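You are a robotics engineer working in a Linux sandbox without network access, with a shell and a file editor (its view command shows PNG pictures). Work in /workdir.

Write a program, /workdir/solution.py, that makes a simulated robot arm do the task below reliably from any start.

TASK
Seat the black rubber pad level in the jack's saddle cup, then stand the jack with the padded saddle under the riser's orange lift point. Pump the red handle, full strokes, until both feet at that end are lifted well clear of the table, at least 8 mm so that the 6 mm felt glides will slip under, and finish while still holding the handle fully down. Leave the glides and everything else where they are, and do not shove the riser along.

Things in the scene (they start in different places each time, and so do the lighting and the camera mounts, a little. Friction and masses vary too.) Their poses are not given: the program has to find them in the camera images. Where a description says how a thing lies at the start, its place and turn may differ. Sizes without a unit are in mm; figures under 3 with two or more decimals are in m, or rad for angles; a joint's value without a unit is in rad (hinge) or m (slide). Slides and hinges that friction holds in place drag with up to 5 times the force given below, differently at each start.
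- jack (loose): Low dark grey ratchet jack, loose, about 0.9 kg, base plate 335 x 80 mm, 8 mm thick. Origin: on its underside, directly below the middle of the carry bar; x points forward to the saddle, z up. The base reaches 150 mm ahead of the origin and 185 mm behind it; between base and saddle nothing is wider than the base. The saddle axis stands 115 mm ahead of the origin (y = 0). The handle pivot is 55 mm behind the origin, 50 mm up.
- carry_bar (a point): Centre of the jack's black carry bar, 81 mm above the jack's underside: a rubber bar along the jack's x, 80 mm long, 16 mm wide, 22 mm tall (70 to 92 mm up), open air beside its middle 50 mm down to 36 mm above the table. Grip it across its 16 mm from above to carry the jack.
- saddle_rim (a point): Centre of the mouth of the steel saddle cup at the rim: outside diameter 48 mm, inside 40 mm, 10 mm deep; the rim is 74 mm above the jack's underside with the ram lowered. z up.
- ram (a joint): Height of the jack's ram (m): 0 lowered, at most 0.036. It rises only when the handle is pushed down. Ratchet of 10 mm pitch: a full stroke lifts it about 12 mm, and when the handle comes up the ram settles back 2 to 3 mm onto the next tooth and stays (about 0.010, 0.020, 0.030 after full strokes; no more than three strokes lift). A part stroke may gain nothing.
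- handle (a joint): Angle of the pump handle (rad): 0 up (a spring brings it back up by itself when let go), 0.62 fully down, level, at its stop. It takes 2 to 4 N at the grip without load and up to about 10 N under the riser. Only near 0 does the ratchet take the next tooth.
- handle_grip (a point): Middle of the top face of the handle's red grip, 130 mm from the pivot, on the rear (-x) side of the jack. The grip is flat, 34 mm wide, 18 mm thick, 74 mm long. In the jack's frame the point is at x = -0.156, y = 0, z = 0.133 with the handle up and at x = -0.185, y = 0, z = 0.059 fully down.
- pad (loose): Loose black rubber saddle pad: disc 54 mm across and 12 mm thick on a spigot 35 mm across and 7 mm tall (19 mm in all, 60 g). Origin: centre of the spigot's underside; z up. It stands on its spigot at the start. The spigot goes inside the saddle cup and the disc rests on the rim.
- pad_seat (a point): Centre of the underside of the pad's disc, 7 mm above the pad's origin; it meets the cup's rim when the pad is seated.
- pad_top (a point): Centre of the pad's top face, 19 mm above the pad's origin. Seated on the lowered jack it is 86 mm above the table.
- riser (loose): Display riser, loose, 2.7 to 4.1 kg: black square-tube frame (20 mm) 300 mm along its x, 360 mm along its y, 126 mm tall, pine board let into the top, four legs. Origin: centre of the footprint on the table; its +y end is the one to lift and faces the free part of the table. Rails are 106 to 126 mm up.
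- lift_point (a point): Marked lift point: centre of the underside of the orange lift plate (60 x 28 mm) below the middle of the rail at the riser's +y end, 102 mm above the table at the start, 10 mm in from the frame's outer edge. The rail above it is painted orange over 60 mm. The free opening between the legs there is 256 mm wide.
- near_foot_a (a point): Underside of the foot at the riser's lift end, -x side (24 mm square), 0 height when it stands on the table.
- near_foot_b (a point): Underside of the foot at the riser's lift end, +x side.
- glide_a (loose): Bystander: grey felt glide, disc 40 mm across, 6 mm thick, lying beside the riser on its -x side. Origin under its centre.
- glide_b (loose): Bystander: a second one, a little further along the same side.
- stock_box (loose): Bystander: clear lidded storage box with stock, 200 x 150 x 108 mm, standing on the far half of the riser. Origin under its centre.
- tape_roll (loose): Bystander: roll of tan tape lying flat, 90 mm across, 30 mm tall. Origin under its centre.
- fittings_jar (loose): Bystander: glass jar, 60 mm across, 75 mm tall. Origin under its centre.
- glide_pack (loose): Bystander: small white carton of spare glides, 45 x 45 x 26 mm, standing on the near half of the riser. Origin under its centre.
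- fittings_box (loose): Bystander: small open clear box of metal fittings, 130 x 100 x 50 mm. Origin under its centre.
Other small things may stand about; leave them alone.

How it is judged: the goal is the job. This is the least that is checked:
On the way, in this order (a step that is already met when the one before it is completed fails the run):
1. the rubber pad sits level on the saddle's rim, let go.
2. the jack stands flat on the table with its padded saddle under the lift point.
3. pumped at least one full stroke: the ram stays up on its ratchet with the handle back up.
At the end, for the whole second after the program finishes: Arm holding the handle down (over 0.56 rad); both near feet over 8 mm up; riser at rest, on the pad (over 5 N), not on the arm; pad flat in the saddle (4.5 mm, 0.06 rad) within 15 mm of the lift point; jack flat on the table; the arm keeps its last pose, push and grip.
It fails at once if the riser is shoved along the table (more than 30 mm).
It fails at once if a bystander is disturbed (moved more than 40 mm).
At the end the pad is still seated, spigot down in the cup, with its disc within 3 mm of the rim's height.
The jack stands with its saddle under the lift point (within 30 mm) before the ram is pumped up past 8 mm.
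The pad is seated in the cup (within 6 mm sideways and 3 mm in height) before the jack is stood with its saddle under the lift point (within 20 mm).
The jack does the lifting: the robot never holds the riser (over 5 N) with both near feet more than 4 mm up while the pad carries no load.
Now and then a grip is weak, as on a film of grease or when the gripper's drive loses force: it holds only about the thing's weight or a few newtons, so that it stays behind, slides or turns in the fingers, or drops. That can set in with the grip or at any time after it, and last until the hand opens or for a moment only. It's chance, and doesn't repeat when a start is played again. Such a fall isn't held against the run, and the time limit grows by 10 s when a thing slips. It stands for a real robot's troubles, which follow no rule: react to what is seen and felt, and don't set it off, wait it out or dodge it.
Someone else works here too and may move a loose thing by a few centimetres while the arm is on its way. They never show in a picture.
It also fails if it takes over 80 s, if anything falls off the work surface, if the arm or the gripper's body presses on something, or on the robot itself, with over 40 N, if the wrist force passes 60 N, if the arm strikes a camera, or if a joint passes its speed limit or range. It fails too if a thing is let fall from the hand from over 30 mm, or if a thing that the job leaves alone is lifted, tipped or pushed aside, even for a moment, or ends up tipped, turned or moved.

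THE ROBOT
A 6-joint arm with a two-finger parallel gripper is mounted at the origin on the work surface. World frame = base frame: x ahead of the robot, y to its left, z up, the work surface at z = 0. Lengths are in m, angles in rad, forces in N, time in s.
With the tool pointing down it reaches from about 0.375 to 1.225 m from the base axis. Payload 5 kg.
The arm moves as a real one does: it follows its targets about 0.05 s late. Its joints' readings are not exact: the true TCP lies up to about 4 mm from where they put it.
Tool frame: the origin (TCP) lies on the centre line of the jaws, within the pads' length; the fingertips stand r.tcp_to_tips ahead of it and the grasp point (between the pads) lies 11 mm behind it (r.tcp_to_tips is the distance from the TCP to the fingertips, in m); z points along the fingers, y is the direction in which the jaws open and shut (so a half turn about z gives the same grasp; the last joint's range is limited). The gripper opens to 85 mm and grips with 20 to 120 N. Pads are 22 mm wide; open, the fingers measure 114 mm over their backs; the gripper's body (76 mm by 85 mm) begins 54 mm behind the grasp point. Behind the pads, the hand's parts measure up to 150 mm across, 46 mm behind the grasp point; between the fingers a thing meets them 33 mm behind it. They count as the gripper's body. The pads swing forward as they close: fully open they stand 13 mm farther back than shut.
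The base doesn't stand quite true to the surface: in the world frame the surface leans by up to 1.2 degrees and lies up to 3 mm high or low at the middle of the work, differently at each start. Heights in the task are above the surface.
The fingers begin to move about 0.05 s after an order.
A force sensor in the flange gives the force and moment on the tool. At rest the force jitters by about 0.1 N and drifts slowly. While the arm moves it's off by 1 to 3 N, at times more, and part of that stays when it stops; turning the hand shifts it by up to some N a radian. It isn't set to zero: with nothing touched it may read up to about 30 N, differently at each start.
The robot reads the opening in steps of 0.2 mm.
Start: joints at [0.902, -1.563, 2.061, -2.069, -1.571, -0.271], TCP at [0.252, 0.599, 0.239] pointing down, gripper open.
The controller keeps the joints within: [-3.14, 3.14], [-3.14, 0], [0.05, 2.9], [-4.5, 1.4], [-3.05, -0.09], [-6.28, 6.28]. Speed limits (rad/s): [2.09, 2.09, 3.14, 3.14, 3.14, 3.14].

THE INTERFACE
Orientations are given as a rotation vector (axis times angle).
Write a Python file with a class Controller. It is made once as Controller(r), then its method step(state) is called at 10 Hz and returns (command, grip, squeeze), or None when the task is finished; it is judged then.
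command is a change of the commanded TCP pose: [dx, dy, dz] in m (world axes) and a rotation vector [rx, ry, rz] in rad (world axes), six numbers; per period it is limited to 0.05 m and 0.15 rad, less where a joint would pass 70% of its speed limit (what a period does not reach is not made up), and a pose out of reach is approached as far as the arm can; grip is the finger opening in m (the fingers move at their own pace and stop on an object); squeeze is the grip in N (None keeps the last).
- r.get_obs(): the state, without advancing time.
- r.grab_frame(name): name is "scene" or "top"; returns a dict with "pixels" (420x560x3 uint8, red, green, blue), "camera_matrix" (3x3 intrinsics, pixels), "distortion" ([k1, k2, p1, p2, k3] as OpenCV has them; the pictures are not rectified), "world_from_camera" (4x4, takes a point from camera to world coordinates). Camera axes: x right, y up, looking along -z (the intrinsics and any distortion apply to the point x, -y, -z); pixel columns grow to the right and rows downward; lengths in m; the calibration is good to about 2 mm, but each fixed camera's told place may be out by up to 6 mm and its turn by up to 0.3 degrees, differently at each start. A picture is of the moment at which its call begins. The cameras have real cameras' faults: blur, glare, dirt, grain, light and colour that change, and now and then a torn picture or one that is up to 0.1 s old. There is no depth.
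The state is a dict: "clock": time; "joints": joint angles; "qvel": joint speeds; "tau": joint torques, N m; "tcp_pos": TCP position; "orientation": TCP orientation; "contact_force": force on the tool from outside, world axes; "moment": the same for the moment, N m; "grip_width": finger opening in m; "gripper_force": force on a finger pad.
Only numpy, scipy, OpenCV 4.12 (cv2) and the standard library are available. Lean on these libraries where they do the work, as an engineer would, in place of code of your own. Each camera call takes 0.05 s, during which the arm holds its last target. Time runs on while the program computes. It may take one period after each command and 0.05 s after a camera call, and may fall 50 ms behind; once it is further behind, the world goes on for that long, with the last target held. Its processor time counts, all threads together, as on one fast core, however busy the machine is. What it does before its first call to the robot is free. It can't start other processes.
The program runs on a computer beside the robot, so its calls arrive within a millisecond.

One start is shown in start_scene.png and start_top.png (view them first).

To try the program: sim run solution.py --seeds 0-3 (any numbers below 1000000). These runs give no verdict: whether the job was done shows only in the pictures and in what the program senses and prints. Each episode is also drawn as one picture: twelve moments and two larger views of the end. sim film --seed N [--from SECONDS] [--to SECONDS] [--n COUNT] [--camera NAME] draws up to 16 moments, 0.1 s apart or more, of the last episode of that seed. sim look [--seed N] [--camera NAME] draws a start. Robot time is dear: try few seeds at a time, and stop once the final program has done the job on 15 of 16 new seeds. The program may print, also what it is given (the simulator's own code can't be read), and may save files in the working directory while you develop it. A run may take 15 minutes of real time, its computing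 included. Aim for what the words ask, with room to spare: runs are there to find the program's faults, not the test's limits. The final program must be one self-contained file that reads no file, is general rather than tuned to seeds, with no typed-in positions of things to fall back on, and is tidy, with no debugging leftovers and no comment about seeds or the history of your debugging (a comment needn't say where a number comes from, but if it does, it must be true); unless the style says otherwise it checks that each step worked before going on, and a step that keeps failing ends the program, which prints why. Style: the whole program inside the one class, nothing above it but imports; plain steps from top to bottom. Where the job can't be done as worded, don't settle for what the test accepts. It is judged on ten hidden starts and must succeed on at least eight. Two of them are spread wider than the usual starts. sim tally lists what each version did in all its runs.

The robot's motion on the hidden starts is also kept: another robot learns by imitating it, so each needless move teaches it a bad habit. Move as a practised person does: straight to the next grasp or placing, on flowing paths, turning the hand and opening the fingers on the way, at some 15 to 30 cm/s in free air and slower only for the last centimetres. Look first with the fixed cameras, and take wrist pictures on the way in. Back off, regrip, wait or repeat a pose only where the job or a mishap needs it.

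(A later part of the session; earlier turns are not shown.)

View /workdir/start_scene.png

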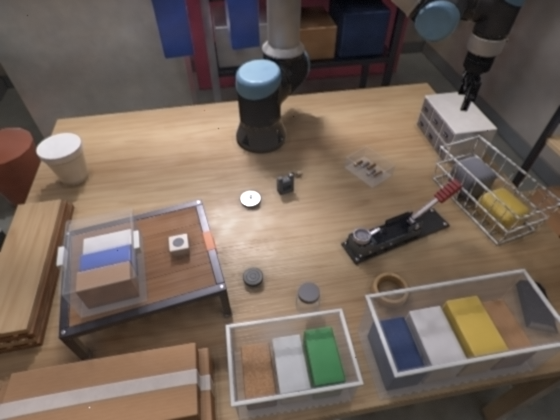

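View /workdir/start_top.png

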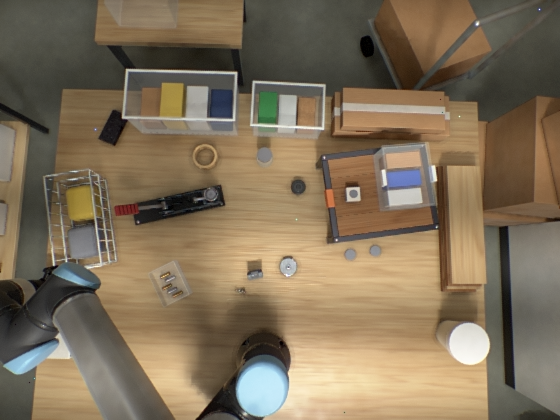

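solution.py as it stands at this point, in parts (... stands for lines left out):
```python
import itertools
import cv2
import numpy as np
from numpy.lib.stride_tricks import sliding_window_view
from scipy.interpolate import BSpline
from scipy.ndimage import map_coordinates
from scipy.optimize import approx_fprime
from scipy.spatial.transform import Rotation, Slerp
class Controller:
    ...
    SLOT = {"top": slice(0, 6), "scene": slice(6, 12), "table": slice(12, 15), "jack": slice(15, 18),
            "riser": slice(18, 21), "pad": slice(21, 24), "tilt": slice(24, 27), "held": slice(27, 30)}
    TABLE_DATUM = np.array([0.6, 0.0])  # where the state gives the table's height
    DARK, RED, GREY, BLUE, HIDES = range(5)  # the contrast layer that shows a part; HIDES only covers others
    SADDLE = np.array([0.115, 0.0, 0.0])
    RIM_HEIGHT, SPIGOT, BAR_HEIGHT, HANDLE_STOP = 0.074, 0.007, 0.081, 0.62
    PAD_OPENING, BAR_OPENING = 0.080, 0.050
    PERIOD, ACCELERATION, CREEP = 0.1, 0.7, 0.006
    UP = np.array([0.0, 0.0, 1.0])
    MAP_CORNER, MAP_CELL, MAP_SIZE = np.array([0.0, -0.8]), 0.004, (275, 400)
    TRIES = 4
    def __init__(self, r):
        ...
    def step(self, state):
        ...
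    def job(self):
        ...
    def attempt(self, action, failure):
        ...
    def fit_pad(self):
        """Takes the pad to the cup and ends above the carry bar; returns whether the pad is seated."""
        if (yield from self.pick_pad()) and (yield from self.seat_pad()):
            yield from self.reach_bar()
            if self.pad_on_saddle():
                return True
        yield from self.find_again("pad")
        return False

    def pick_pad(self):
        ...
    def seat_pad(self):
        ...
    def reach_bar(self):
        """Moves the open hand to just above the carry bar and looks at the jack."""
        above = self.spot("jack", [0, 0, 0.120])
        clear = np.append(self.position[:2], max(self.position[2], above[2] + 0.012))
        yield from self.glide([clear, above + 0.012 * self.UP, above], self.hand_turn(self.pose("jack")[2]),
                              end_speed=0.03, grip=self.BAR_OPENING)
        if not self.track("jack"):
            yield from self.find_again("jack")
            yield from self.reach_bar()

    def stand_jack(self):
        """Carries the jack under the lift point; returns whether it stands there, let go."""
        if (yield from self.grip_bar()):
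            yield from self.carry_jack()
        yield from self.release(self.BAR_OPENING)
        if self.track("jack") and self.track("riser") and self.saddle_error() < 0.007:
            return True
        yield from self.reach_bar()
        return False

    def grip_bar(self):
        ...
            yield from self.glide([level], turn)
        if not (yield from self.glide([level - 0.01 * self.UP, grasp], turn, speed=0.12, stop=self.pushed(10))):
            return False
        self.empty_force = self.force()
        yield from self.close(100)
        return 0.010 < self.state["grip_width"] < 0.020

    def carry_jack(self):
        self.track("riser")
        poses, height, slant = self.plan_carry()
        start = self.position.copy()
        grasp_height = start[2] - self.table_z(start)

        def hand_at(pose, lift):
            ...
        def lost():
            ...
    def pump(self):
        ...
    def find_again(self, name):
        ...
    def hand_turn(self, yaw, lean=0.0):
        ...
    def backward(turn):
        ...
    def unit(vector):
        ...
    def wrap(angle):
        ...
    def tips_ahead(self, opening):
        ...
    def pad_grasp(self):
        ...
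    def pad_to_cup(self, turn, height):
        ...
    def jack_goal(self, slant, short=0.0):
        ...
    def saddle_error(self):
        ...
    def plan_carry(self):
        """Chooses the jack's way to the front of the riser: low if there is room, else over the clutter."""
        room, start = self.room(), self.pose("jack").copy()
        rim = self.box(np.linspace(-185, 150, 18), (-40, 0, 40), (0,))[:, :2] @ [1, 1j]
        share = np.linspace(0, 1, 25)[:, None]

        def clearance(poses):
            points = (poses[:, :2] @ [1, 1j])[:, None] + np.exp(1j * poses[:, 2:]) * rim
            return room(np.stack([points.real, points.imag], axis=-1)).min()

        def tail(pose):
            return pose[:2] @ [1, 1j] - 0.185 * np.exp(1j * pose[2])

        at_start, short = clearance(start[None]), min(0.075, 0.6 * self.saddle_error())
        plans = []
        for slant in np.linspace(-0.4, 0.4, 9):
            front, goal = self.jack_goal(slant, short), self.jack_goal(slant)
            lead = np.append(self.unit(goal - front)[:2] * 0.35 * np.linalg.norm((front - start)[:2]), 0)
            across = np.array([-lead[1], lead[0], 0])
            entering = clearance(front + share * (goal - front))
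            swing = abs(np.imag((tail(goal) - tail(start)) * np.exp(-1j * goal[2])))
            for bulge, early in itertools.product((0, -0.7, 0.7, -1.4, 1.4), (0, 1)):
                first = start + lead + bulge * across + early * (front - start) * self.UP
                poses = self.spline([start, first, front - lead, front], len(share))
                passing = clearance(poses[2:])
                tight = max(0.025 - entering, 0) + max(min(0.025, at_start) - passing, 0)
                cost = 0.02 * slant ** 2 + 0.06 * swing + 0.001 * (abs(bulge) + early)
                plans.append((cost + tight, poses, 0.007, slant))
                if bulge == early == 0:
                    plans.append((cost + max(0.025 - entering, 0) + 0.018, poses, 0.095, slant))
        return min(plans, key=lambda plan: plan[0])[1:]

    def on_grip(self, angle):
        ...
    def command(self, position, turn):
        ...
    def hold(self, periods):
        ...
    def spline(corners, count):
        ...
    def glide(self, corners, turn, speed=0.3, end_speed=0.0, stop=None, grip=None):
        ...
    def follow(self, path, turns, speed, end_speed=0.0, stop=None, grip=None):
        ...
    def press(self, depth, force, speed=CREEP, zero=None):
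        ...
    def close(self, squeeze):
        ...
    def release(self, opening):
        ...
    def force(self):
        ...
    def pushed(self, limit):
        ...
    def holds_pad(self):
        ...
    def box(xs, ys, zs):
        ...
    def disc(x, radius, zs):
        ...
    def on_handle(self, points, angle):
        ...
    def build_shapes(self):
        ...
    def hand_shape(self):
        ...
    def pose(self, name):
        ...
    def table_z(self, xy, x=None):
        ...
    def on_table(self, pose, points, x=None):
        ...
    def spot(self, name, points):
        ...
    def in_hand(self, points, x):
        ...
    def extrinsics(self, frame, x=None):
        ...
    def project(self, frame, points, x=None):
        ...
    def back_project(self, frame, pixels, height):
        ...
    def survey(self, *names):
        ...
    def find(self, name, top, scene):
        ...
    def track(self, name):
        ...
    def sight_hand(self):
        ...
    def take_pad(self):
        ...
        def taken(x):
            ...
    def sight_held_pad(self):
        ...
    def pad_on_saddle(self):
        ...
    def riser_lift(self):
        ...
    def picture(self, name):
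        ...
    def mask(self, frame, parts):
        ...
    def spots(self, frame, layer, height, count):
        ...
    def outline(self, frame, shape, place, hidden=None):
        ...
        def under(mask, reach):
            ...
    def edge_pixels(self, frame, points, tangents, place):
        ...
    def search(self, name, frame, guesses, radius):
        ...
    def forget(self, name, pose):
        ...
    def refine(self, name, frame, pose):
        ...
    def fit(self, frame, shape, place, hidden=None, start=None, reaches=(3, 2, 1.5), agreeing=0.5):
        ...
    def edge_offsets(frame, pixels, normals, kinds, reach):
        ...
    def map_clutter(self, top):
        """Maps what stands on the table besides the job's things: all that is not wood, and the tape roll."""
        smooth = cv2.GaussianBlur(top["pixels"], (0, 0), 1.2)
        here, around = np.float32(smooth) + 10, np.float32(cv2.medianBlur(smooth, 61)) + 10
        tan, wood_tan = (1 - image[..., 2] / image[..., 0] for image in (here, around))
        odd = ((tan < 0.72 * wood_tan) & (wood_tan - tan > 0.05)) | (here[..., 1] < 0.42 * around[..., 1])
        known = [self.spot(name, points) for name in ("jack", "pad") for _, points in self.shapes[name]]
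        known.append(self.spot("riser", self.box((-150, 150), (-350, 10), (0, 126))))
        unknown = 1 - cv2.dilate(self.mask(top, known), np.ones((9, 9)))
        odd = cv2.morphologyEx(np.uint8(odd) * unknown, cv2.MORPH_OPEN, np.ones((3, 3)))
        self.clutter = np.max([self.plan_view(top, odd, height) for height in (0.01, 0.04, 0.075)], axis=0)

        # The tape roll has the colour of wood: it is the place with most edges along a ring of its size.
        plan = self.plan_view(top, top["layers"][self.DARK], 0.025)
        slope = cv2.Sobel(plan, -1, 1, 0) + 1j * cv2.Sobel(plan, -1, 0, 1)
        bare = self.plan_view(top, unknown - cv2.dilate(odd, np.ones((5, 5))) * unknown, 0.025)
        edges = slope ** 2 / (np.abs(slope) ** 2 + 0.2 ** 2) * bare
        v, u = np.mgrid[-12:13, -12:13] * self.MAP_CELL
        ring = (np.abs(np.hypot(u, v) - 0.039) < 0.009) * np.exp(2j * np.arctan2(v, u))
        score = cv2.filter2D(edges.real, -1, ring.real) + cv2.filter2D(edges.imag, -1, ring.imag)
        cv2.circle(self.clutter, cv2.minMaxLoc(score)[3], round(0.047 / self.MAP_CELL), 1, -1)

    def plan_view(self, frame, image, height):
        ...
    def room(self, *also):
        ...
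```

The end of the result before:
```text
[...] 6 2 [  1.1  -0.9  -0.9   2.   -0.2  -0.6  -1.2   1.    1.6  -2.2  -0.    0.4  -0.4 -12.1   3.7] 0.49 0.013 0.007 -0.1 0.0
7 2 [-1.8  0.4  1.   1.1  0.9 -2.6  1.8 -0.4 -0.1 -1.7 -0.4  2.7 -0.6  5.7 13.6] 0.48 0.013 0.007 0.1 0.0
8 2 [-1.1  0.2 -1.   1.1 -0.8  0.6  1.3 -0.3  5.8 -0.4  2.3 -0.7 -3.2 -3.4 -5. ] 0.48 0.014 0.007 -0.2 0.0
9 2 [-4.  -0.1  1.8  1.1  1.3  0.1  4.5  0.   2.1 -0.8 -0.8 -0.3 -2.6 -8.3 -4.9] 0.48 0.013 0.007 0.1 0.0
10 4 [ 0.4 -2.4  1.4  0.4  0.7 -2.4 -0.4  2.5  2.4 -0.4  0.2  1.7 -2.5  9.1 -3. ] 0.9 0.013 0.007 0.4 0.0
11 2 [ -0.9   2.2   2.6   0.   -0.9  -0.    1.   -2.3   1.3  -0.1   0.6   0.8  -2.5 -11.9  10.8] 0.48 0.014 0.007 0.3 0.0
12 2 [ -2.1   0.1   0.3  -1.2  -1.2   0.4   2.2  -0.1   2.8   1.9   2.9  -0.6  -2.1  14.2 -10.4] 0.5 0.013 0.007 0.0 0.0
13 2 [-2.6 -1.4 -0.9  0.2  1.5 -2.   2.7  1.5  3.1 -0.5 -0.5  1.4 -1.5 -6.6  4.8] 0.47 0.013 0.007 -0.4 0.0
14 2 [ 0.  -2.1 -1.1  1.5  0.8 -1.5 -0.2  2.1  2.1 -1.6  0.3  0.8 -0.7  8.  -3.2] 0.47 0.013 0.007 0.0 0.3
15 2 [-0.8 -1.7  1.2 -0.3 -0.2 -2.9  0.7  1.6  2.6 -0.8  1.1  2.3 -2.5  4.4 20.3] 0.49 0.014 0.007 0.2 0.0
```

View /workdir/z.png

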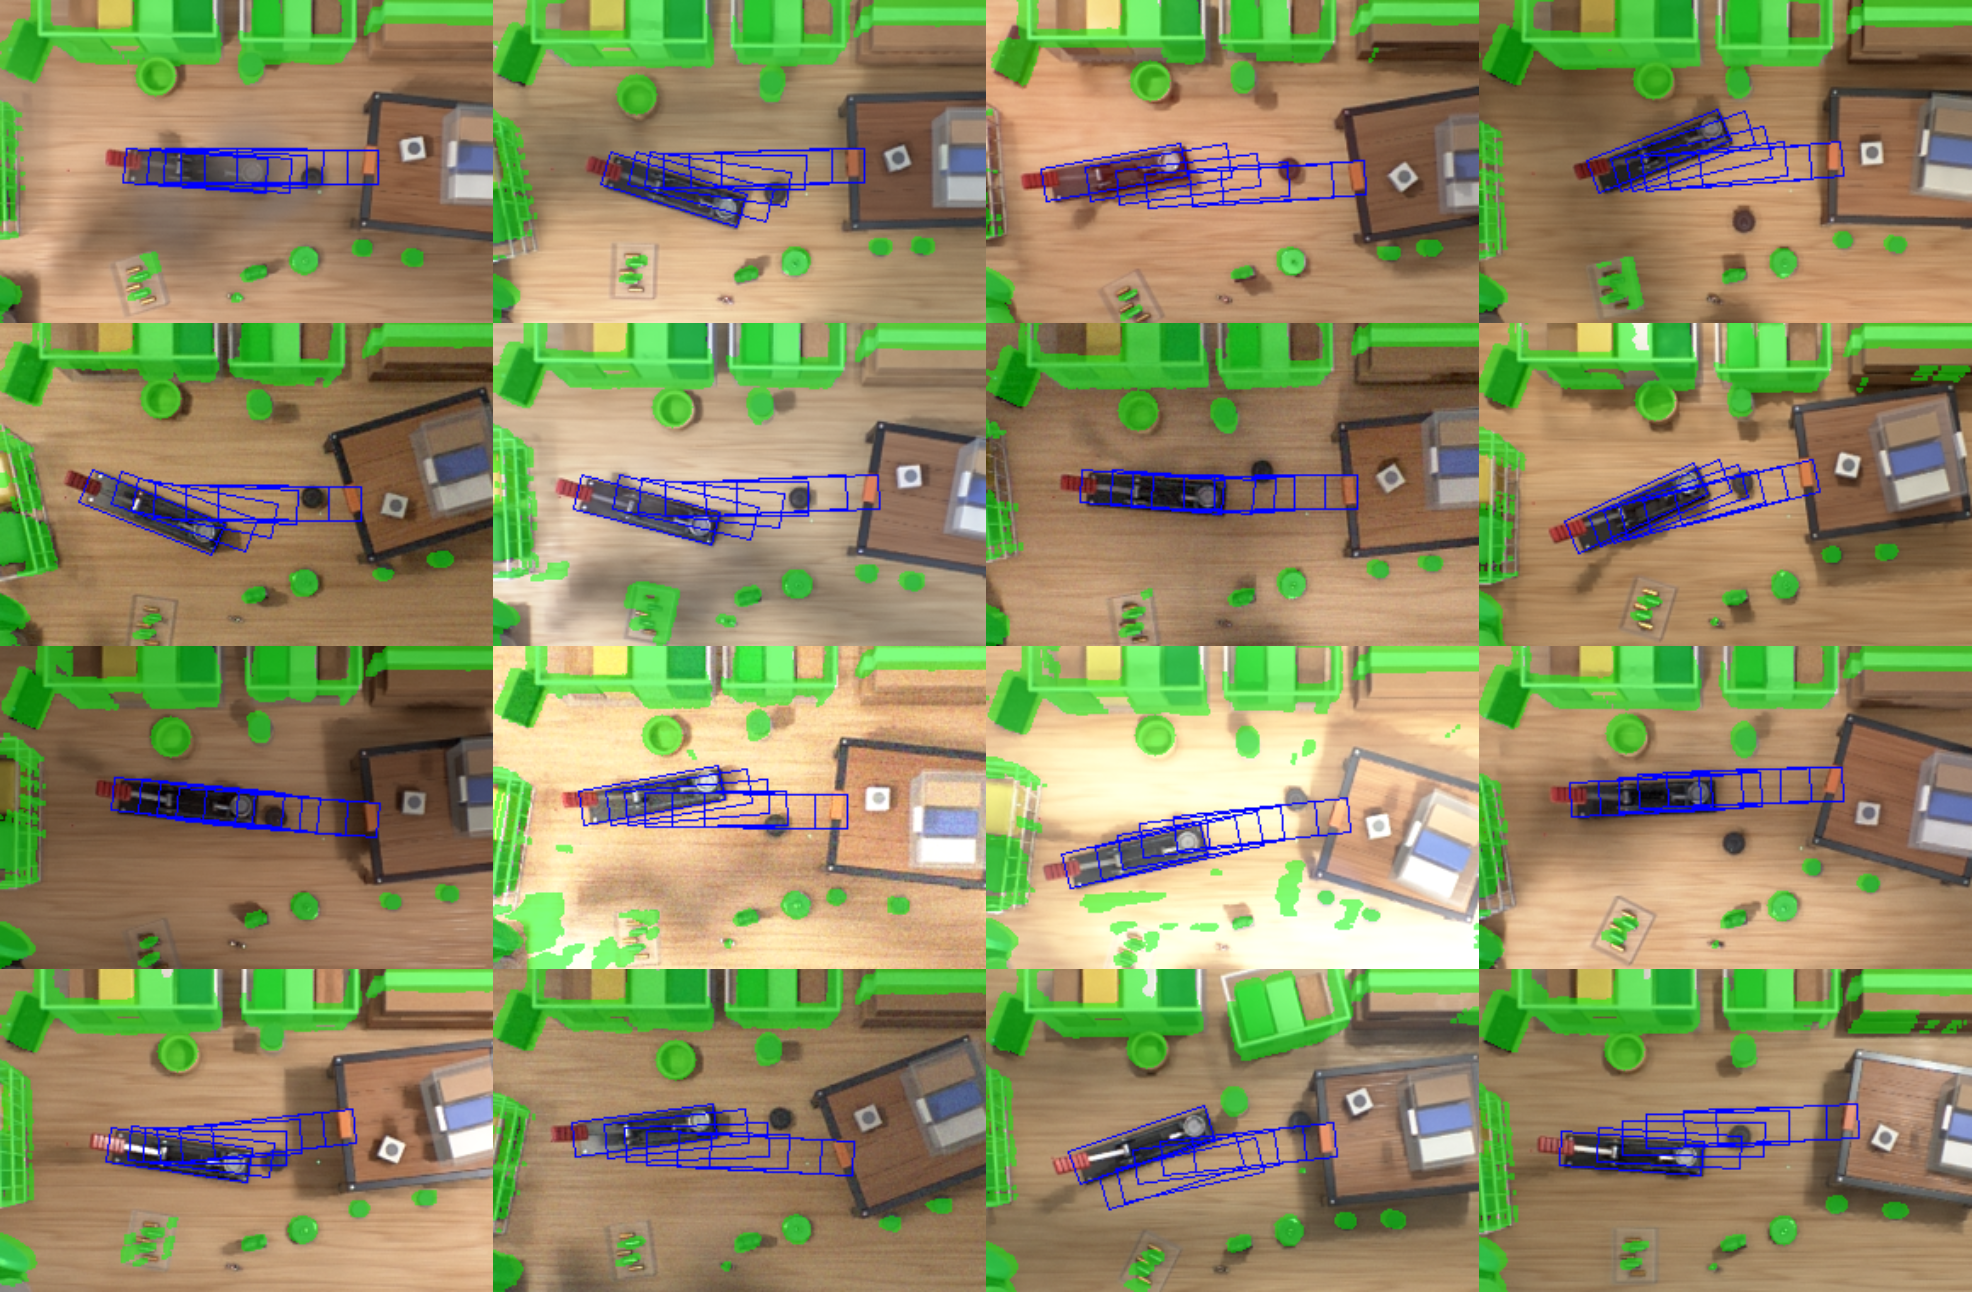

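```bash
cd /workdir; python3 - <<'E'
s=open('solution.py').read()
s=s.replace("odd = ((tan < 0.72 * wood_tan) & (wood_tan - tan > 0.05)) | (here[..., 1] < 0.42 * around[..., 1])",
"grey = (tan < 0.72 * wood_tan) & (wood_tan - tan > 0.05) & (smooth[..., 0] < 240)\n        odd = grey | (here[..., 1] < 0.42 * around[..., 1])")
s=s.replace("np.linspace(-0.4, 0.4, 9)","np.linspace(-0.35, 0.35, 11)").replace("0.02 * slant ** 2","0.03 * slant ** 2")
open('solution.py','w').write(s)
E
cat > wrap.txt <<'E'

import pickle,os,zlib
Base=Controller
class Rec:
    def __init__(s,r): s.r=r; s.tcp_to_tips=r.tcp_to_tips; s.calls=[]
    def get_obs(s): return s.r.get_obs()
    def grab_frame(s,n):
        o=s.r.get_obs(); f=s.r.grab_frame(n); s.calls.append((n,o,f,s.c.x.copy(),s.c.cov.copy())); return f
class Controller(Base):
    def __init__(s,r):
        s.log=[]; s.ev=[]; s.truth={}; s.tag=''; r=Rec(r); r.c=s; Base.__init__(s,r)
        np.set_printoptions(precision=1,suppress=True,linewidth=200)
    def say(s,*a): print('%.1f'%s.state['clock'],*a)
    def step(s,st):
        s.log.append(dict(st,cmd=s.position.copy(),tag=s.tag,grip=s.grip)); o=Base.step(s,st)
        if o is None or len(s.log)%150==149:
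            key='%04x'%(zlib.crc32(s.r.calls[0][2]['world_from_camera'].tobytes())&0xffff)
            if o is None: print('key',key)
            if o is None or SAVE: pickle.dump((s.log,s.r.calls,s.truth,s.x),open('data/r_%s.pkl'%key,'wb'))
        return o
    def track(s,n):
        a=s.pose(n).copy(); k=len(s.r.calls); ok=Base.track(s,n); d=(s.pose(n)-a)*1000
        if not ok or abs(d[:2]).max()>2.5 or abs(d[2])>25 or len(s.r.calls)-k>1 or VERB: s.say('track',n,ok,d,'frame',k,len(s.r.calls)-k)
        return ok
    def survey(s,*n):
        k=len(s.r.calls); Base.survey(s,*n)
        if len(s.r.calls)-k>2 or k or VERB: s.say('survey frames',k,len(s.r.calls)-k)
    def fit(s,frame,shape,place,*a,**k):
        ok=Base.fit(s,frame,shape,place,*a,**k)
        if not ok: s.say('  fit failed',frame['name'],len(shape),'frame',len(s.r.calls)-1)
        return ok
    def riser_lift(s):
        l=Base.riser_lift(s); s.say('lift',l,'saddle err',round(s.saddle_error()*1000,1)); return l
    def press(s,*a,**k):
        z=s.position[2]; t=s.tag; s.tag+='/press'; ok=yield from Base.press(s,*a,**k); s.tag=t
        if t=='seat_pad':
            depth=(s.position[2]-s.pad_to_cup(s.turn,0)[2])*1000; s.say('pad depth %.1f'%depth,ok,'lean %.2f'%s.pad_lean)
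            if PROBE and depth<-4.8: yield from s.walls()
        elif VERB or not ok or t=='carry_jack': s.say(t,'press',ok,'%.1f'%((z-s.position[2])*1000))
        return ok
    def walls(s):
        p0=s.position.copy(); aim=s.pad_to_cup(s.turn,0); s.truth['seat']=(dict(s.state),s.x.copy()); c=p0+[0,0,.0025]
        yield from s.glide([c],s.turn); yield from s.hold(2); ws=[]
        for d in np.eye(3)[:2]:
            e=[]
            for sg in(1,-1):
                m=s.state['moment'].copy()
                for i in range(18):
                    yield s.command(s.position+sg*d*.0004,s.turn)
                    if np.linalg.norm((s.state['moment']-m)[:2])>.2: break
                e.append(s.state['tcp_pos']@d); yield from s.glide([c],s.turn); yield from s.hold(1)
            c=c+d*(np.mean(e)-c@d); ws.append((e[0]-e[1])*1000); yield from s.glide([c+1e-6],s.turn); yield from s.hold(1)
        s.truth['cup']=c; s.say('CUP aim error',(aim-c)[:2]*1000,'slop',np.array(ws))
        yield from s.glide([np.r_[c[:2],p0[2]]],s.turn)
    def close(s,sq):
        if PROBE and s.tag=='pick_pad':
            p=s.position.copy(); yield from s.hold(1); yield from Base.press(s,.02,2,speed=.004)
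            w=s.state['grip_width']; t=s.in_hand(np.array([[0,g*(w/2+.003),s.tips_ahead(w)] for g in(-1,1)]),s.x)
            s.truth['touch']=dict(s.state); s.say('TOUCH tip above est table %.1f'%(1000*min(q[2]-s.table_z(q) for q in t)))
            yield from s.glide([p],s.turn)
        yield from Base.close(s,sq)
def _w(n):
    def f(s,*a):
        t=s.tag; s.tag=n
        if VERB or n=='find_again': s.say(n,*a)
        r=yield from getattr(Base,n)(s,*a)
        if r is False: s.say(n,'FAILED')
        s.tag=t; return r
    setattr(Controller,n,f)
for n in 'fit_pad pick_pad seat_pad reach_bar stand_jack grip_bar carry_jack pump find_again'.split(): _w(n)
E
cat > mk.sh <<'E'
(cat solution.py; echo "PROBE=$1; VERB=$2; SAVE=${3:-0}"; cat wrap.txt) > dev.py
E
sh mk.sh 1 1; sim run dev.py --seeds 1-2
```

```text
seed 1: ran (17.85 s, 1.1 s of it while the program computed)
  peaks (forces smoothed over 0.04 s; joint_speed as a share of its limit): {'wrist_N': 22.87, 'joint_speed': 0.33}
  printed:
    0.1 survey frames 0 2
    0.1 fit_pad
    0.1 pick_pad
    3.5 track pad True [-0.1 -0.1  0.3] frame 4 1
    4.2 track pad True [0.4 0.4 1.8] frame 5 1
    6.9 TOUCH tip above est table 3.6
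    7.6 seat_pad
    8.9 track jack True [ 0.2 -0.2 -1.5] frame 7 1
    9.5 pad depth 1.0 True lean 0.00
    10.1 pad depth -0.0 True lean 0.00
    10.6 pad depth -0.0 True lean 0.00
    11.1 pad depth -0.0 True lean 0.00
    11.6 pad depth -0.0 True lean 0.00
    12.1 pad depth -0.0 True lean 0.00
    12.6 pad depth -0.0 True lean 0.00
    12.7 seat_pad FAILED
    12.7 find_again pad
    13.7 track pad False [0. 0. 0.] frame 9 2
    15.5   fit failed top 2 frame 12
    15.8   fit failed top 2 frame 14
    16.0   fit failed top 2 frame 16
    16.3   fit failed top 2 frame 18
    Stopped: the pad is not to be seen
    key 4afb
seed 2: ran (28.91 s, 0.46 s of it while the program computed)
  peaks (forces smoothed over 0.04 s; joint_speed as a share of its limit): {'wrist_N': 44.68, 'joint_speed': 0.48}; upsets: ['pad was moved 19 mm at 3.0 s']
  printed:
    0.1 survey frames 0 2
    0.1 fit_pad
    0.1 pick_pad
    3.8 track pad True [17.7 -9.5 -7.2] frame 4 1
    4.5 track pad True [-0.   0.4 12.6] frame 5 1
    7.5 TOUCH tip above est table 4.3
    8.2 seat_pad
    9.9 track jack True [ 0.3 -0.7 -0.7] frame 7 1
    11.4 pad depth -8.0 True lean 0.17
    15.6 CUP aim error [ 0.6 -0.4] slop [3.9 4.3]
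    16.0 reach_bar
    17.1 track jack True [ 0.1 -0.4 -0.7] frame 9 1
    17.1 stand_jack
    17.1 grip_bar
    18.2 carry_jack
    18.2 track riser True [-0.  -0.1  0.2] frame 10 1
    19.8 track riser True [ 0.1 -0.1  0.4] frame 11 1
    20.7 carry_jack press True 0.0
    20.9 track jack True [  2.1   2.3 -15. ] frame 12 1
    20.9 track riser True [ 0.1 -0.1  0.1] frame 13 1
    20.9 pump
    23.6 pump press True 3.0
    25.6 pump press True 2.4
    27.6 pump press True 1.8
    27.6 lift 0.016 saddle err 2.8
    key f953
seed 1 drawn, picture: /workdir/pics/film_21_1.png
seed 2 drawn, picture: /workdir/pics/film_21_2.png
2 run
```

View /workdir/pics/film_21_2.png

```bash
cd /workdir; cat > pl.py <<'E'
import pickle,sys,numpy as np
np.set_printoptions(precision=1,suppress=True,linewidth=200)
log=pickle.load(open(f'data/r_{sys.argv[1]}.pkl','rb'))[0]; f0=log[0]['contact_force']; m0=log[0]['moment']
for o in log:
    if float(sys.argv[2])<=o['clock']<=float(sys.argv[3]): print('%.2f'%o['clock'],o['tag'],o['cmd']*1000,'%.1f'%((o['tcp_pos']-o['cmd'])[2]*1000),o['contact_force']-f0,(o['moment']-m0)*10,round(o['grip_width']*1000,1),round(o['gripper_force']))
E
python3 pl.py 4afb 6.8 10.7; python3 pl.py f953 10 11.5;  python3 pl.py f953 17 28
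```

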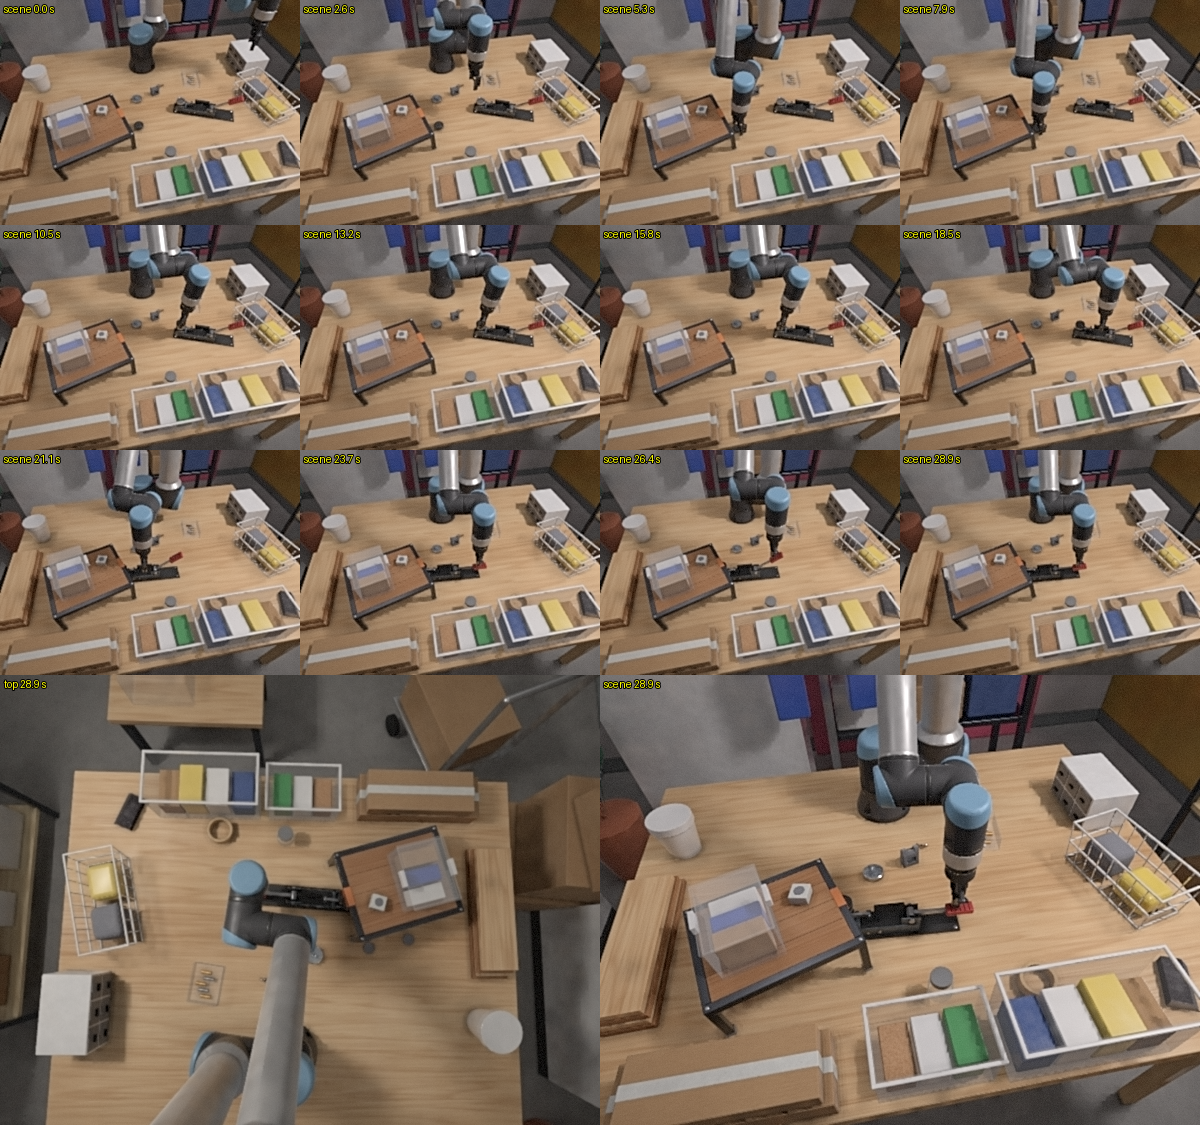

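```text
6.81 pick_pad [495.7 -32.1  -1.3] 0.2 [0.9 1.2 0.1] [-0.1 -0.6  0.1] 79.9 0
6.91 pick_pad [495.7 -32.1  -1.7] 0.2 [-2.4  2.   9. ] [ 3.4 10.   0.1] 79.9 4
7.01 pick_pad [495.7 -32.1   0.2] -0.9 [0.9 0.5 0.1] [-0.3 -0.4  0.1] 79.9 0
7.11 pick_pad [495.7 -32.1   4.8] -2.3 [ 0.3  1.4 -0. ] [-0.3 -0.2  0.2] 79.9 0
7.21 pick_pad [495.7 -32.1   6.7] -0.8 [ 0.2  0.2 -0.2] [-0.3 -0.4  0.1] 79.9 0
7.31 pick_pad [495.7 -32.1   6.7] 0.1 [0.4 0.7 0.3] [-0.6 -0.4  0.1] 74.4 0
7.41 pick_pad [495.7 -32.1   6.7] 0.0 [ 0.4  0.2 -0. ] [-0.4 -0.5  0.1] 60.3 0
7.51 pick_pad [495.7 -32.1   6.7] 0.3 [-2.   1.4 10.8] [ 3.   6.9 -0. ] 52.3 50
7.61 pick_pad [495.7 -32.1   6.7] 0.3 [-1.5  1.5 10.2] [2.6 5.9 0.1] 52.3 50
7.76 seat_pad [495.8 -32.   10.1] -1.6 [ 0.7 -0.  -0.3] [-0.1 -0.3 -0.1] 52.1 52
7.86 seat_pad [495.7 -31.6  20.1] -4.8 [ 0.6  0.4 -1.6] [-0.5 -0.4  0.1] 52.1 52
7.96 seat_pad [495.1 -29.3  36.6] -7.9 [ 1.7  0.8 -0.8] [-0.5 -0.6 -0.2] 53.7 5
8.06 seat_pad [493.  -22.2  58. ] -10.0 [-0.1  2.3 -1.1] [-0.7 -0.7  0.1] 51.7 52
8.16 seat_pad [489.   -9.9  76.4] -8.3 [ 2.3  0.1 -1.3] [-0.8 -0.9  0. ] 51.7 52
8.26 seat_pad [483.3   7.4  90.7] -6.2 [ 0.4 -0.6 -0.7] [-0.7 -0.8 -0. ] 51.7 52
8.36 seat_pad [475.6  30.7 100.9] -4.3 [ 0.4 -0.3 -0.7] [-0.7 -1.  -0. ] 51.7 52
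8.46 seat_pad [468.4  52.4 105.5] -1.8 [ 0.8  0.5 -0.4] [-0.1 -0.5 -0. ] 51.7 52
8.56 seat_pad [463.1  68.2 107. ] -0.5 [ 0.4  0.9 -0.9] [ 0.1 -0.3  0.1] 51.7 52
8.66 seat_pad [459.9  77.6 107.3] -0.1 [ 0.2  0.7 -1.2] [-0.  -0.3  0.1] 51.7 52
8.76 seat_pad [458.9  80.9 107.3] -0.0 [ 0.9  0.9 -0.7] [-0.  -0.1  0.1] 51.7 52
8.86 seat_pad [458.9  80.9 107.3] -0.0 [ 0.3  0.6 -0.6] [-0.1 -0.4  0.1] 51.7 52
9.06 seat_pad [458.5  80.9 104.5] 1.3 [ 1.1  0.4 -0.5] [-0.4 -0.6  0.1] 51.7 52
9.16 seat_pad [458.3  80.9  96.6] 3.8 [0.9 0.3 0.5] [-0.3 -0.6  0. ] 51.7 52
9.26 seat_pad [458.3  80.9  88.2] 3.9 [ 0.6  1.2 -0.2] [-0.3 -0.4  0.3] 51.7 52
9.36 seat_pad [458.3  80.9  84.4] 1.5 [ 0.4  0.2 -0.6] [-0.4 -0.2  0.2] 51.7 52
9.46 seat_pad/press [458.3  80.9  83.4] 0.3 [-1.1  0.7  8.1] [0.3 4.5 0. ] 51.7 53
9.56 seat_pad [458.3  80.9  84.4] -0.5 [ 1.   0.7 -0.4] [ 0.3 -0.2  0. ] 51.7 52
9.66 seat_pad [458.3  80.9  85.4] -0.5 [ 0.4  0.4 -0.1] [-0.1 -0.3  0. ] 51.7 52
9.76 seat_pad [459.9  80.4  85.4] -0.0 [-0.4  2.  -0. ] [ 3.6  1.8 -0.1] 51.7 52
9.86 seat_pad [461.6  79.9  84.4] 0.4 [-0.6  1.6 -0.4] [ 2.9  2.  -0. ] 51.7 52
9.96 seat_pad/press [461.6  79.9  83.4] 0.4 [-0.8  1.2 -0.5] [2.1 2.2 0.1] 51.7 52
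10.06 seat_pad/press [461.6  79.9  82.4] 0.9 [-5.8  1.9 23.4] [ 4.2 20.2  0.8] 51.7 55
10.16 seat_pad [461.6  79.9  83.9] -0.2 [ 0.9  0.  -0.3] [-0.3 -0.6  0. ] 51.7 52
10.26 seat_pad [458.4  80.9  84. ] 0.1 [ 1.3  0.5 -0.4] [-0.5 -0.7  0. ] 51.7 52
10.36 seat_pad [454.9  82.   84.4] -0.2 [ 2.4  0.5 -0.9] [-0.5 -4.1  0.1] 51.7 52
10.46 seat_pad/press [454.9  82.   83.4] 0.5 [ 2.1  0.9 -0.1] [-0.3 -3.6 -0. ] 51.7 52
10.56 seat_pad/press [454.9  82.   82.4] 1.1 [-3.2  1.7 21.9] [ 3.2 13.7  0.3] 51.7 54
10.66 seat_pad [454.9  82.   83.9] -0.1 [1.2 0.7 0.4] [-0.4 -1.1 -0. ] 51.7 52
10.11 seat_pad [444.3 152.8 107.2] 1.3 [ 0.4 -0.6 -1.2] [ 2.9 -1.  -0.1] 52.1 52
10.21 seat_pad [444.5 152.7  99.3] 3.8 [ 0.  -0.4 -0.1] [ 2.7 -1.2 -0. ] 52.1 52
10.31 seat_pad [444.6 152.7  91. ] 3.8 [ 0.9 -0.4 -0.7] [ 2.7 -1.  -0.2] 52.1 52
10.41 seat_pad [444.6 152.7  87.4] 1.4 [-0.1 -0.2 -0.2] [ 2.8 -0.9  0. ] 52.1 52
10.51 seat_pad/press [444.6 152.7  86.4] 0.3 [-0.  -0.2 -0.6] [ 2.8 -1.1 -0. ] 52.1 52
10.61 seat_pad/press [444.6 152.7  85.4] 0.4 [ 0.  -0.6 -0.7] [ 2.7 -1.1 -0.2] 52.1 52
10.71 seat_pad/press [444.6 152.7  84.4] 0.4 [ 0.9  0.3 -0.5] [ 2.8 -0.9  0.1] 52.1 52
10.81 seat_pad/press [444.6 152.7  83.4] 0.4 [ 0.4  0.1 -0.4] [ 2.6 -1.2 -0. ] 52.1 52
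10.91 seat_pad/press [444.6 152.7  82.4] 0.4 [ 0.3 -0.9 -0.6] [ 2.9 -1.1 -0.1] 52.1 52
11.01 seat_pad/press [444.6 152.7  81.4] 0.4 [ 0.3 -0.9 -0.1] [ 2.8 -1.  -0.1] 52.1 52
11.11 seat_pad/press [444.6 152.7  80.4] 0.4 [ 0.1 -0.2  0.1] [ 2.7 -0.9 -0. ] 52.1 52
11.21 seat_pad/press [444.6 152.7  79.4] 0.4 [ 0.3 -0.6  0.2] [ 2.7 -1.1 -0.2] 52.1 52
11.31 seat_pad/press [444.6 152.7  78.4] 0.4 [ 0.1 -0.4  0.5] [ 2.8 -1.2  0.1] 52.1 52
11.41 seat_pad/press [444.6 152.7  77.4] 0.7 [-2.2 -0.2 13.6] [-2.8  4.6 -0.9] 52.1 53
17.01 reach_bar [486.4 257.3 127.9] 1.9 [ 0.9 -0.2 -0.4] [-0.1  0.2 -0. ] 50.0 0
17.11 reach_bar [487.4 259.6 123.4] 2.1 [0.1 0.3 0.1] [-0.3  0.  -0.1] 50.0 0
17.26 grip_bar [487.5 259.8 117.8] 2.7 [ 0.1 -0.2  0.4] [-0.5  0.1 -0.1] 50.0 0
17.36 grip_bar [487.7 259.9 107.4] 5.0 [-0.2  0.5  0.8] [-0.5  0.1 -0.1] 50.0 0
17.46 grip_bar [487.8 260.   96.4] 5.1 [ 0.3 -0.1 -0.9] [-0.5  0.1  0. ] 50.0 0
17.56 grip_bar [487.8 260.1  85.5] 5.0 [ 0.5 -0.2  0.7] [-0.4  0.1 -0.1] 50.0 0
17.66 grip_bar [487.9 260.1  76.9] 3.8 [-0.5 -0.6  0.2] [-0.5  0.3  0. ] 50.0 0
17.76 grip_bar [487.9 260.1  73.9] 1.0 [ 0.1 -0.2 -0.2] [-0.5  0.1 -0. ] 50.0 0
17.86 grip_bar [487.9 260.1  73.9] -0.2 [-0.5 -0.2  0.2] [-0.4 -0.  -0.1] 44.1 0
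17.96 grip_bar [487.9 260.1  73.9] -0.1 [-0.4 -0.3  0. ] [-0.4  0.1 -0. ] 29.3 0
18.06 grip_bar [487.9 260.1  73.9] 0.0 [-6.9 -2.  11.5] [-3.3 18.6  2.6] 15.0 69
18.16 grip_bar [487.9 260.1  73.9] 0.2 [ 0.3 -0.   3.4] [-0.2 -0.3  0.9] 14.3 97
18.31 carry_jack [487.8 260.1  75.3] -0.8 [ 0.2  0.4 -5.8] [-0.8 -0.8 -0. ] 14.3 98
18.41 carry_jack [487.6 260.3  79. ] -2.2 [ 0.3  0.2 -7.8] [-1.2 -0.8 -0. ] 14.1 97
18.51 carry_jack [487.2 250.7  80. ] -0.9 [  0.9   1.6 -10.2] [ 2.5 -0.9  0.1] 13.9 98
18.61 carry_jack [486.9 237.5  80.5] -0.8 [-0.3  0.1 -9.8] [ 0.7 -0.1  0. ] 13.9 98
18.71 carry_jack [487.1 218.2  80.2] -0.4 [ 0.1  1.2 -9.3] [ 1.5 -0.7 -0.1] 13.9 98
18.81 carry_jack [488.5 197.3  79.8] -0.4 [ 0.6  0.4 -9.1] [ 0.8 -0.3 -0.1] 13.9 98
18.91 carry_jack [491.6 176.9  79.5] -0.4 [  0.8   0.4 -10.2] [ 0.3 -0.  -0.2] 13.9 98
19.01 carry_jack [496.7 157.3  79.2] -0.5 [ -0.6   0.4 -10.7] [ 0.3  0.  -0.2] 13.9 98
19.11 carry_jack [504.7 139.7  78.9] -0.5 [ 1.  -0.1 -8.9] [ 0.2  0.4 -0.1] 13.9 98
19.21 carry_jack [513.8 123.3  78.7] -0.5 [-0.3  0.5 -8.6] [ 0.1  0.1 -0.1] 13.9 98
19.31 carry_jack [520.3 104.5  78.4] -0.4 [ 0.9  0.5 -9.3] [ 0.4 -0.6  0.2] 13.9 98
19.41 carry_jack [524.3  84.4  78.1] -0.4 [  0.2   1.  -10.8] [ 0.2 -0.3  0.1] 13.9 98
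19.51 carry_jack [526.5  63.7  77.7] -0.4 [  0.5   0.2 -10.1] [-0.  -0.2  0.1] 13.9 98
19.61 carry_jack [527.3  42.8  77.3] -0.4 [ 0.5 -0.1 -9.7] [-0.2 -0.2  0. ] 13.9 98
19.71 carry_jack [527.1  24.1  77. ] -0.4 [ 0.6 -0.2 -9.3] [-0.7  0.1  0.2] 13.9 98
19.81 carry_jack [526.6  11.   76.8] -0.5 [ 0.3  0.7 -9.6] [-1.4  0.1  0.2] 13.9 98
19.96 carry_jack [526.    0.4  76.5] -0.5 [  0.5   2.5 -10.4] [1.2 0.5 0.1] 13.9 98
20.06 carry_jack [525.5 -10.5  76.3] -0.5 [-0.1  0.8 -9.3] [-0.2  0.3  0.1] 13.9 98
20.16 carry_jack [524.9 -21.4  76. ] -0.5 [ 0.2  1.1 -9.2] [-0.3  0.5  0.1] 13.9 98
20.26 carry_jack [524.3 -32.4  75.8] -0.5 [ 0.5  1.  -8.8] [-0.5  0.4  0.1] 13.9 98
20.36 carry_jack [523.7 -43.3  75.6] -0.5 [ 0.   0.5 -9.6] [-0.5  0.5 -0.1] 13.9 98
20.46 carry_jack [523.1 -54.2  75.2] -0.4 [ 0.3  1.6 -8.3] [-0.7  0.6  0.1] 13.9 98
20.56 carry_jack [522.7 -62.3  73. ] 1.0 [-0.5  6.  19.6] [12.8  5.5  0.2] 13.9 102
20.66 carry_jack [522.7 -62.3  71.8] 1.9 [-6.3  6.8 43.7] [18.  22.1  1.1] 13.9 105
20.76 stand_jack [522.7 -62.3  71.8] 1.1 [-0.2  1.4 -0. ] [-0.9  1.   0.1] 19.9 0
20.86 stand_jack [522.7 -62.3  71.8] 0.1 [-0.   0.1 -0.3] [-1.   0.7 -0. ] 34.9 0
21.06 pump [522.7 -62.3  75.6] -1.9 [ 0.5  1.5 -0.5] [-1.3  0.5  0.1] 50.0 0
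21.16 pump [522.8 -62.   84.2] -4.2 [-0.3  0.2 -1.2] [-1.3  0.5 -0.1] 50.0 0
21.26 pump [522.9 -60.5  99.4] -7.3 [-0.3  1.4 -0.8] [-1.4  0.4  0.1] 50.0 0
21.36 pump [523.2 -56.  120.5] -10.0 [-0.2  0.6  0.1] [-1.5  0.4 -0. ] 50.0 0
21.46 pump [523.9 -46.6 140.9] -9.3 [ 0.1 -0.6  0. ] [-1.6  0.2 -0.1] 50.0 0
21.56 pump [524.8 -33.8 155.3] -6.2 [ 0.3 -0.3 -0.2] [-1.4  0.3 -0. ] 44.1 0
21.66 pump [526.  -17.1 164.8] -3.9 [-0.2  0.2  0.9] [-1.5  0.3  0. ] 29.3 0
21.76 pump [527.6   4.4 169.3] -1.7 [ 0.8 -0.8 -0. ] [-1.6  0.5  0. ] 14.1 0
21.86 pump [529.6  31.1 169.5] 0.3 [ 1.4 -1.4  0.7] [-1.8  0.2 -0.2] 0.6 0
21.96 pump [531.3  53.7 167.1] 1.3 [ 0.2 -0.9  0.3] [-1.1  0.3 -0.1] 0.0 0
22.06 pump [532.4  69.4 161.8] 2.6 [ 1.8 -0.1  0.2] [-1.   0.7 -0. ] 0.0 0
22.16 pump [533.   77.3 154.3] 3.6 [-0.8 -0.   0.8] [-0.8  0.4 -0.1] 0.0 0
22.26 pump [533.1  79.1 147. ] 3.3 [ 0.3 -0.3  0.3] [-1.   0.4 -0.1] 0.0 0
22.36 pump [533.5  84.1 141.3] 2.5 [0.3 0.  0.1] [-1.4  0.5  0. ] 0.0 0
22.46 pump [534.1  91.5 131.6] 4.6 [-1.  -1.2  1.7] [-3.1  2.8 -0. ] 0.0 1
22.56 pump [534.6  98.3 120.7] 5.1 [-0.4 -1.8  1.7] [-5.4  2.6 -0. ] 0.0 1
22.66 pump [535.1 104.  109.2] 5.4 [-0.4 -2.   2.4] [-6.7  2.2  0.1] 0.0 1
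22.76 pump [535.4 108.5  97.2] 5.6 [-1.1 -2.4  3. ] [-6.5  2.  -0. ] 0.0 1
22.86 pump [535.7 111.8  84.9] 5.7 [-0.4 -1.6  2.2] [-7.5  1.4  0. ] 0.0 1
22.96 pump [535.9 113.5  75.7] 4.2 [-1.2 -1.3  1.6] [-7.6  0.9  0. ] 0.0 1
23.06 pump [536.  114.   72.2] 1.5 [-0.5 -2.1  2.6] [-7.3  1.3 -0. ] 0.0 1
23.16 pump/press [536.  114.   71.6] 0.2 [-0.8 -1.6  3.1] [-5.8  2.3 -0. ] 0.0 1
23.26 pump/press [536. 114.  71.] 0.3 [-1.4 -0.5  3. ] [-3.6  3.4  0.1] 0.0 1
23.36 pump/press [536.  114.   70.4] 0.4 [-1.   0.7  3.3] [-1.6  3.5  0. ] 0.0 1
23.46 pump/press [536.  114.   69.8] 0.4 [-1.7  0.6  5.6] [0.2 4.4 0.1] 0.0 2
23.56 pump/press [536.  114.   69.2] 0.6 [-1.9  0.6  9.9] [ 0.9  6.  -0.1] 0.0 5
23.66 pump [536.  113.9  72.5] -1.4 [ 0.7 -0.9  1.2] [-4.6 -1.7 -0. ] -0.0 1
23.76 pump [535.8 112.4  82.1] -4.6 [0.3 1.5 1.3] [ 0.6 -1.1 -0.1] -0.0 1
23.86 pump [535.5 108.7  96.6] -6.8 [1.1 1.3 1.1] [0.9 0.6 0. ] -0.0 0
23.96 pump [535.  103.2 111. ] -6.6 [-0.1  0.3  0. ] [-0.5  0.6 -0.1] 0.0 0
24.06 pump [534.4  96.  124.7] -6.1 [0.4 0.1 0.5] [-0.8  0.2  0. ] 0.0 0
24.16 pump [533.8  87.6 137. ] -5.5 [0.4 1.1 0.3] [-0.6  0.6  0.1] 0.0 0
24.26 pump [533.3  81.4 144.6] -3.1 [ 0.1 -0.3 -0.2] [-2.2  0.8  0.1] 0.0 0
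24.36 pump [533.1  79.1 147. ] -0.7 [0.2 0.3 0.1] [-1.4  0.6 -0.2] 0.0 0
24.46 pump [533.3  81.5 144.4] 1.6 [0.6 0.1 0.4] [-1.5  0.6 -0.1] 0.0 0
24.56 pump [533.8  88.1 136.3] 4.0 [ 1.  -1.4  2.5] [-3.   0.7 -0. ] 0.0 1
24.66 pump [534.4  95.9 124.8] 5.6 [ 0.2 -0.8  2.7] [-1.8  1.5 -0.1] 0.0 1
24.76 pump [534.9 102.5 112.5] 5.8 [-0.1 -0.1  1.8] [-3.6  0.8  0.1] 0.0 1
24.86 pump [535.4 107.7  99.5] 6.1 [-0.  -2.1  3.6] [-7.   2.2 -0.1] -0.0 2
24.96 pump [535.7 111.6  86.1] 6.4 [-1.8 -2.3  6.3] [-10.4   7.9   0.2] -0.0 3
25.06 pump [535.9 113.6  75.3] 5.0 [-2.2 -5.1  5.6] [-17.3   6.    0. ] -0.0 3
25.16 pump [536.  114.1  71.2] 2.0 [-0.9 -5.4  6. ] [-17.5   4.6  -0. ] -0.0 3
25.26 pump/press [536.  114.1  70.6] 0.4 [-1.5 -5.4  6.4] [-17.6   6.5  -0. ] -0.0 3
25.36 pump/press [536.  114.1  70. ] 0.5 [-2.8 -4.6  6.5] [-15.5   8.3   0.1] -0.0 4
25.46 pump/press [536.  114.1  69.4] 0.6 [-3.3 -4.  10.3] [-13.8   9.7   0.1] -0.0 5
25.56 pump/press [536.  114.1  68.8] 0.8 [-4.1 -3.9 15.2] [-12.   12.1  -0. ] -0.0 7
25.66 pump [536.  114.   72.2] -1.2 [ 0.8 -5.4  6.1] [-17.   -0.8  -0.2] -0.0 3
25.76 pump [535.8 112.5  81.8] -4.3 [ 2.1 -2.1  4.7] [-6.4 -2.1 -0.1] -0.0 2
25.86 pump [535.5 108.8  96.4] -6.6 [ 1.3  0.3 -0.1] [-0.1 -1.8 -0.1] -0.0 0
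25.96 pump [535.  103.2 110.8] -6.5 [0.5 0.4 0.8] [-0.6 -0.1 -0.1] -0.0 0
26.06 pump [534.4  96.1 124.6] -6.2 [-0.3  1.4 -0.4] [-1.   0.2  0.1] -0.0 0
26.16 pump [533.8  87.6 137. ] -5.5 [-0.2  0.4 -0.1] [-0.6  0.3 -0.1] -0.0 0
26.26 pump [533.3  81.4 144.5] -3.1 [-0.5 -0.3 -0.1] [-2.3  0.6 -0. ] 0.0 0
26.36 pump [533.1  79.1 147. ] -0.8 [ 0.2  0.6 -0.1] [-1.4  0.5 -0.1] 0.0 0
26.46 pump [533.3  81.  144.9] 1.3 [ 0.2 -0.1 -0.2] [-1.6  0.6 -0. ] 0.0 0
26.56 pump [533.7  86.4 138.6] 3.1 [-0.3 -3.3  2.3] [-7.7  1.1 -0.2] 0.0 2
26.66 pump [534.2  93.5 128.6] 4.8 [-0.2  0.1  2.9] [-3.1  2.3  0. ] 0.0 1
26.76 pump [534.7  99.8 117.9] 5.2 [-1.7 -2.6  6.3] [-7.2  6.9  0.2] -0.0 3
26.86 pump [535.1 105.1 106.5] 5.4 [-2.7 -3.1  6.5] [-8.5  7.6  0.2] -0.0 4
26.96 pump [535.5 109.2  94.8] 5.7 [-3.  -3.6  5.9] [-10.9   7.5   0.2] -0.0 4
27.06 pump [535.8 112.3  82.8] 5.7 [-2.2 -3.7  6.3] [-14.1   7.5   0.1] -0.0 3
27.16 pump [535.9 113.7  74.1] 4.1 [-0.6 -5.1  6.4] [-17.6   5.6   0.2] -0.0 3
27.26 pump [536.  114.1  70.7] 1.7 [-1.8 -5.7  6.6] [-19.3   4.8   0.1] -0.0 3
27.36 pump/press [536.  114.1  70.1] 0.4 [-2.2 -4.8  6.6] [-17.2   6.4  -0.1] -0.0 3
27.46 pump/press [536.  114.1  69.5] 0.5 [-3.2 -4.9  9.4] [-15.2   8.9   0.2] -0.0 5
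27.56 pump/press [536.  114.1  68.9] 0.7 [-4.1 -4.7 13.5] [-13.   11.    0.1] -0.0 7
```

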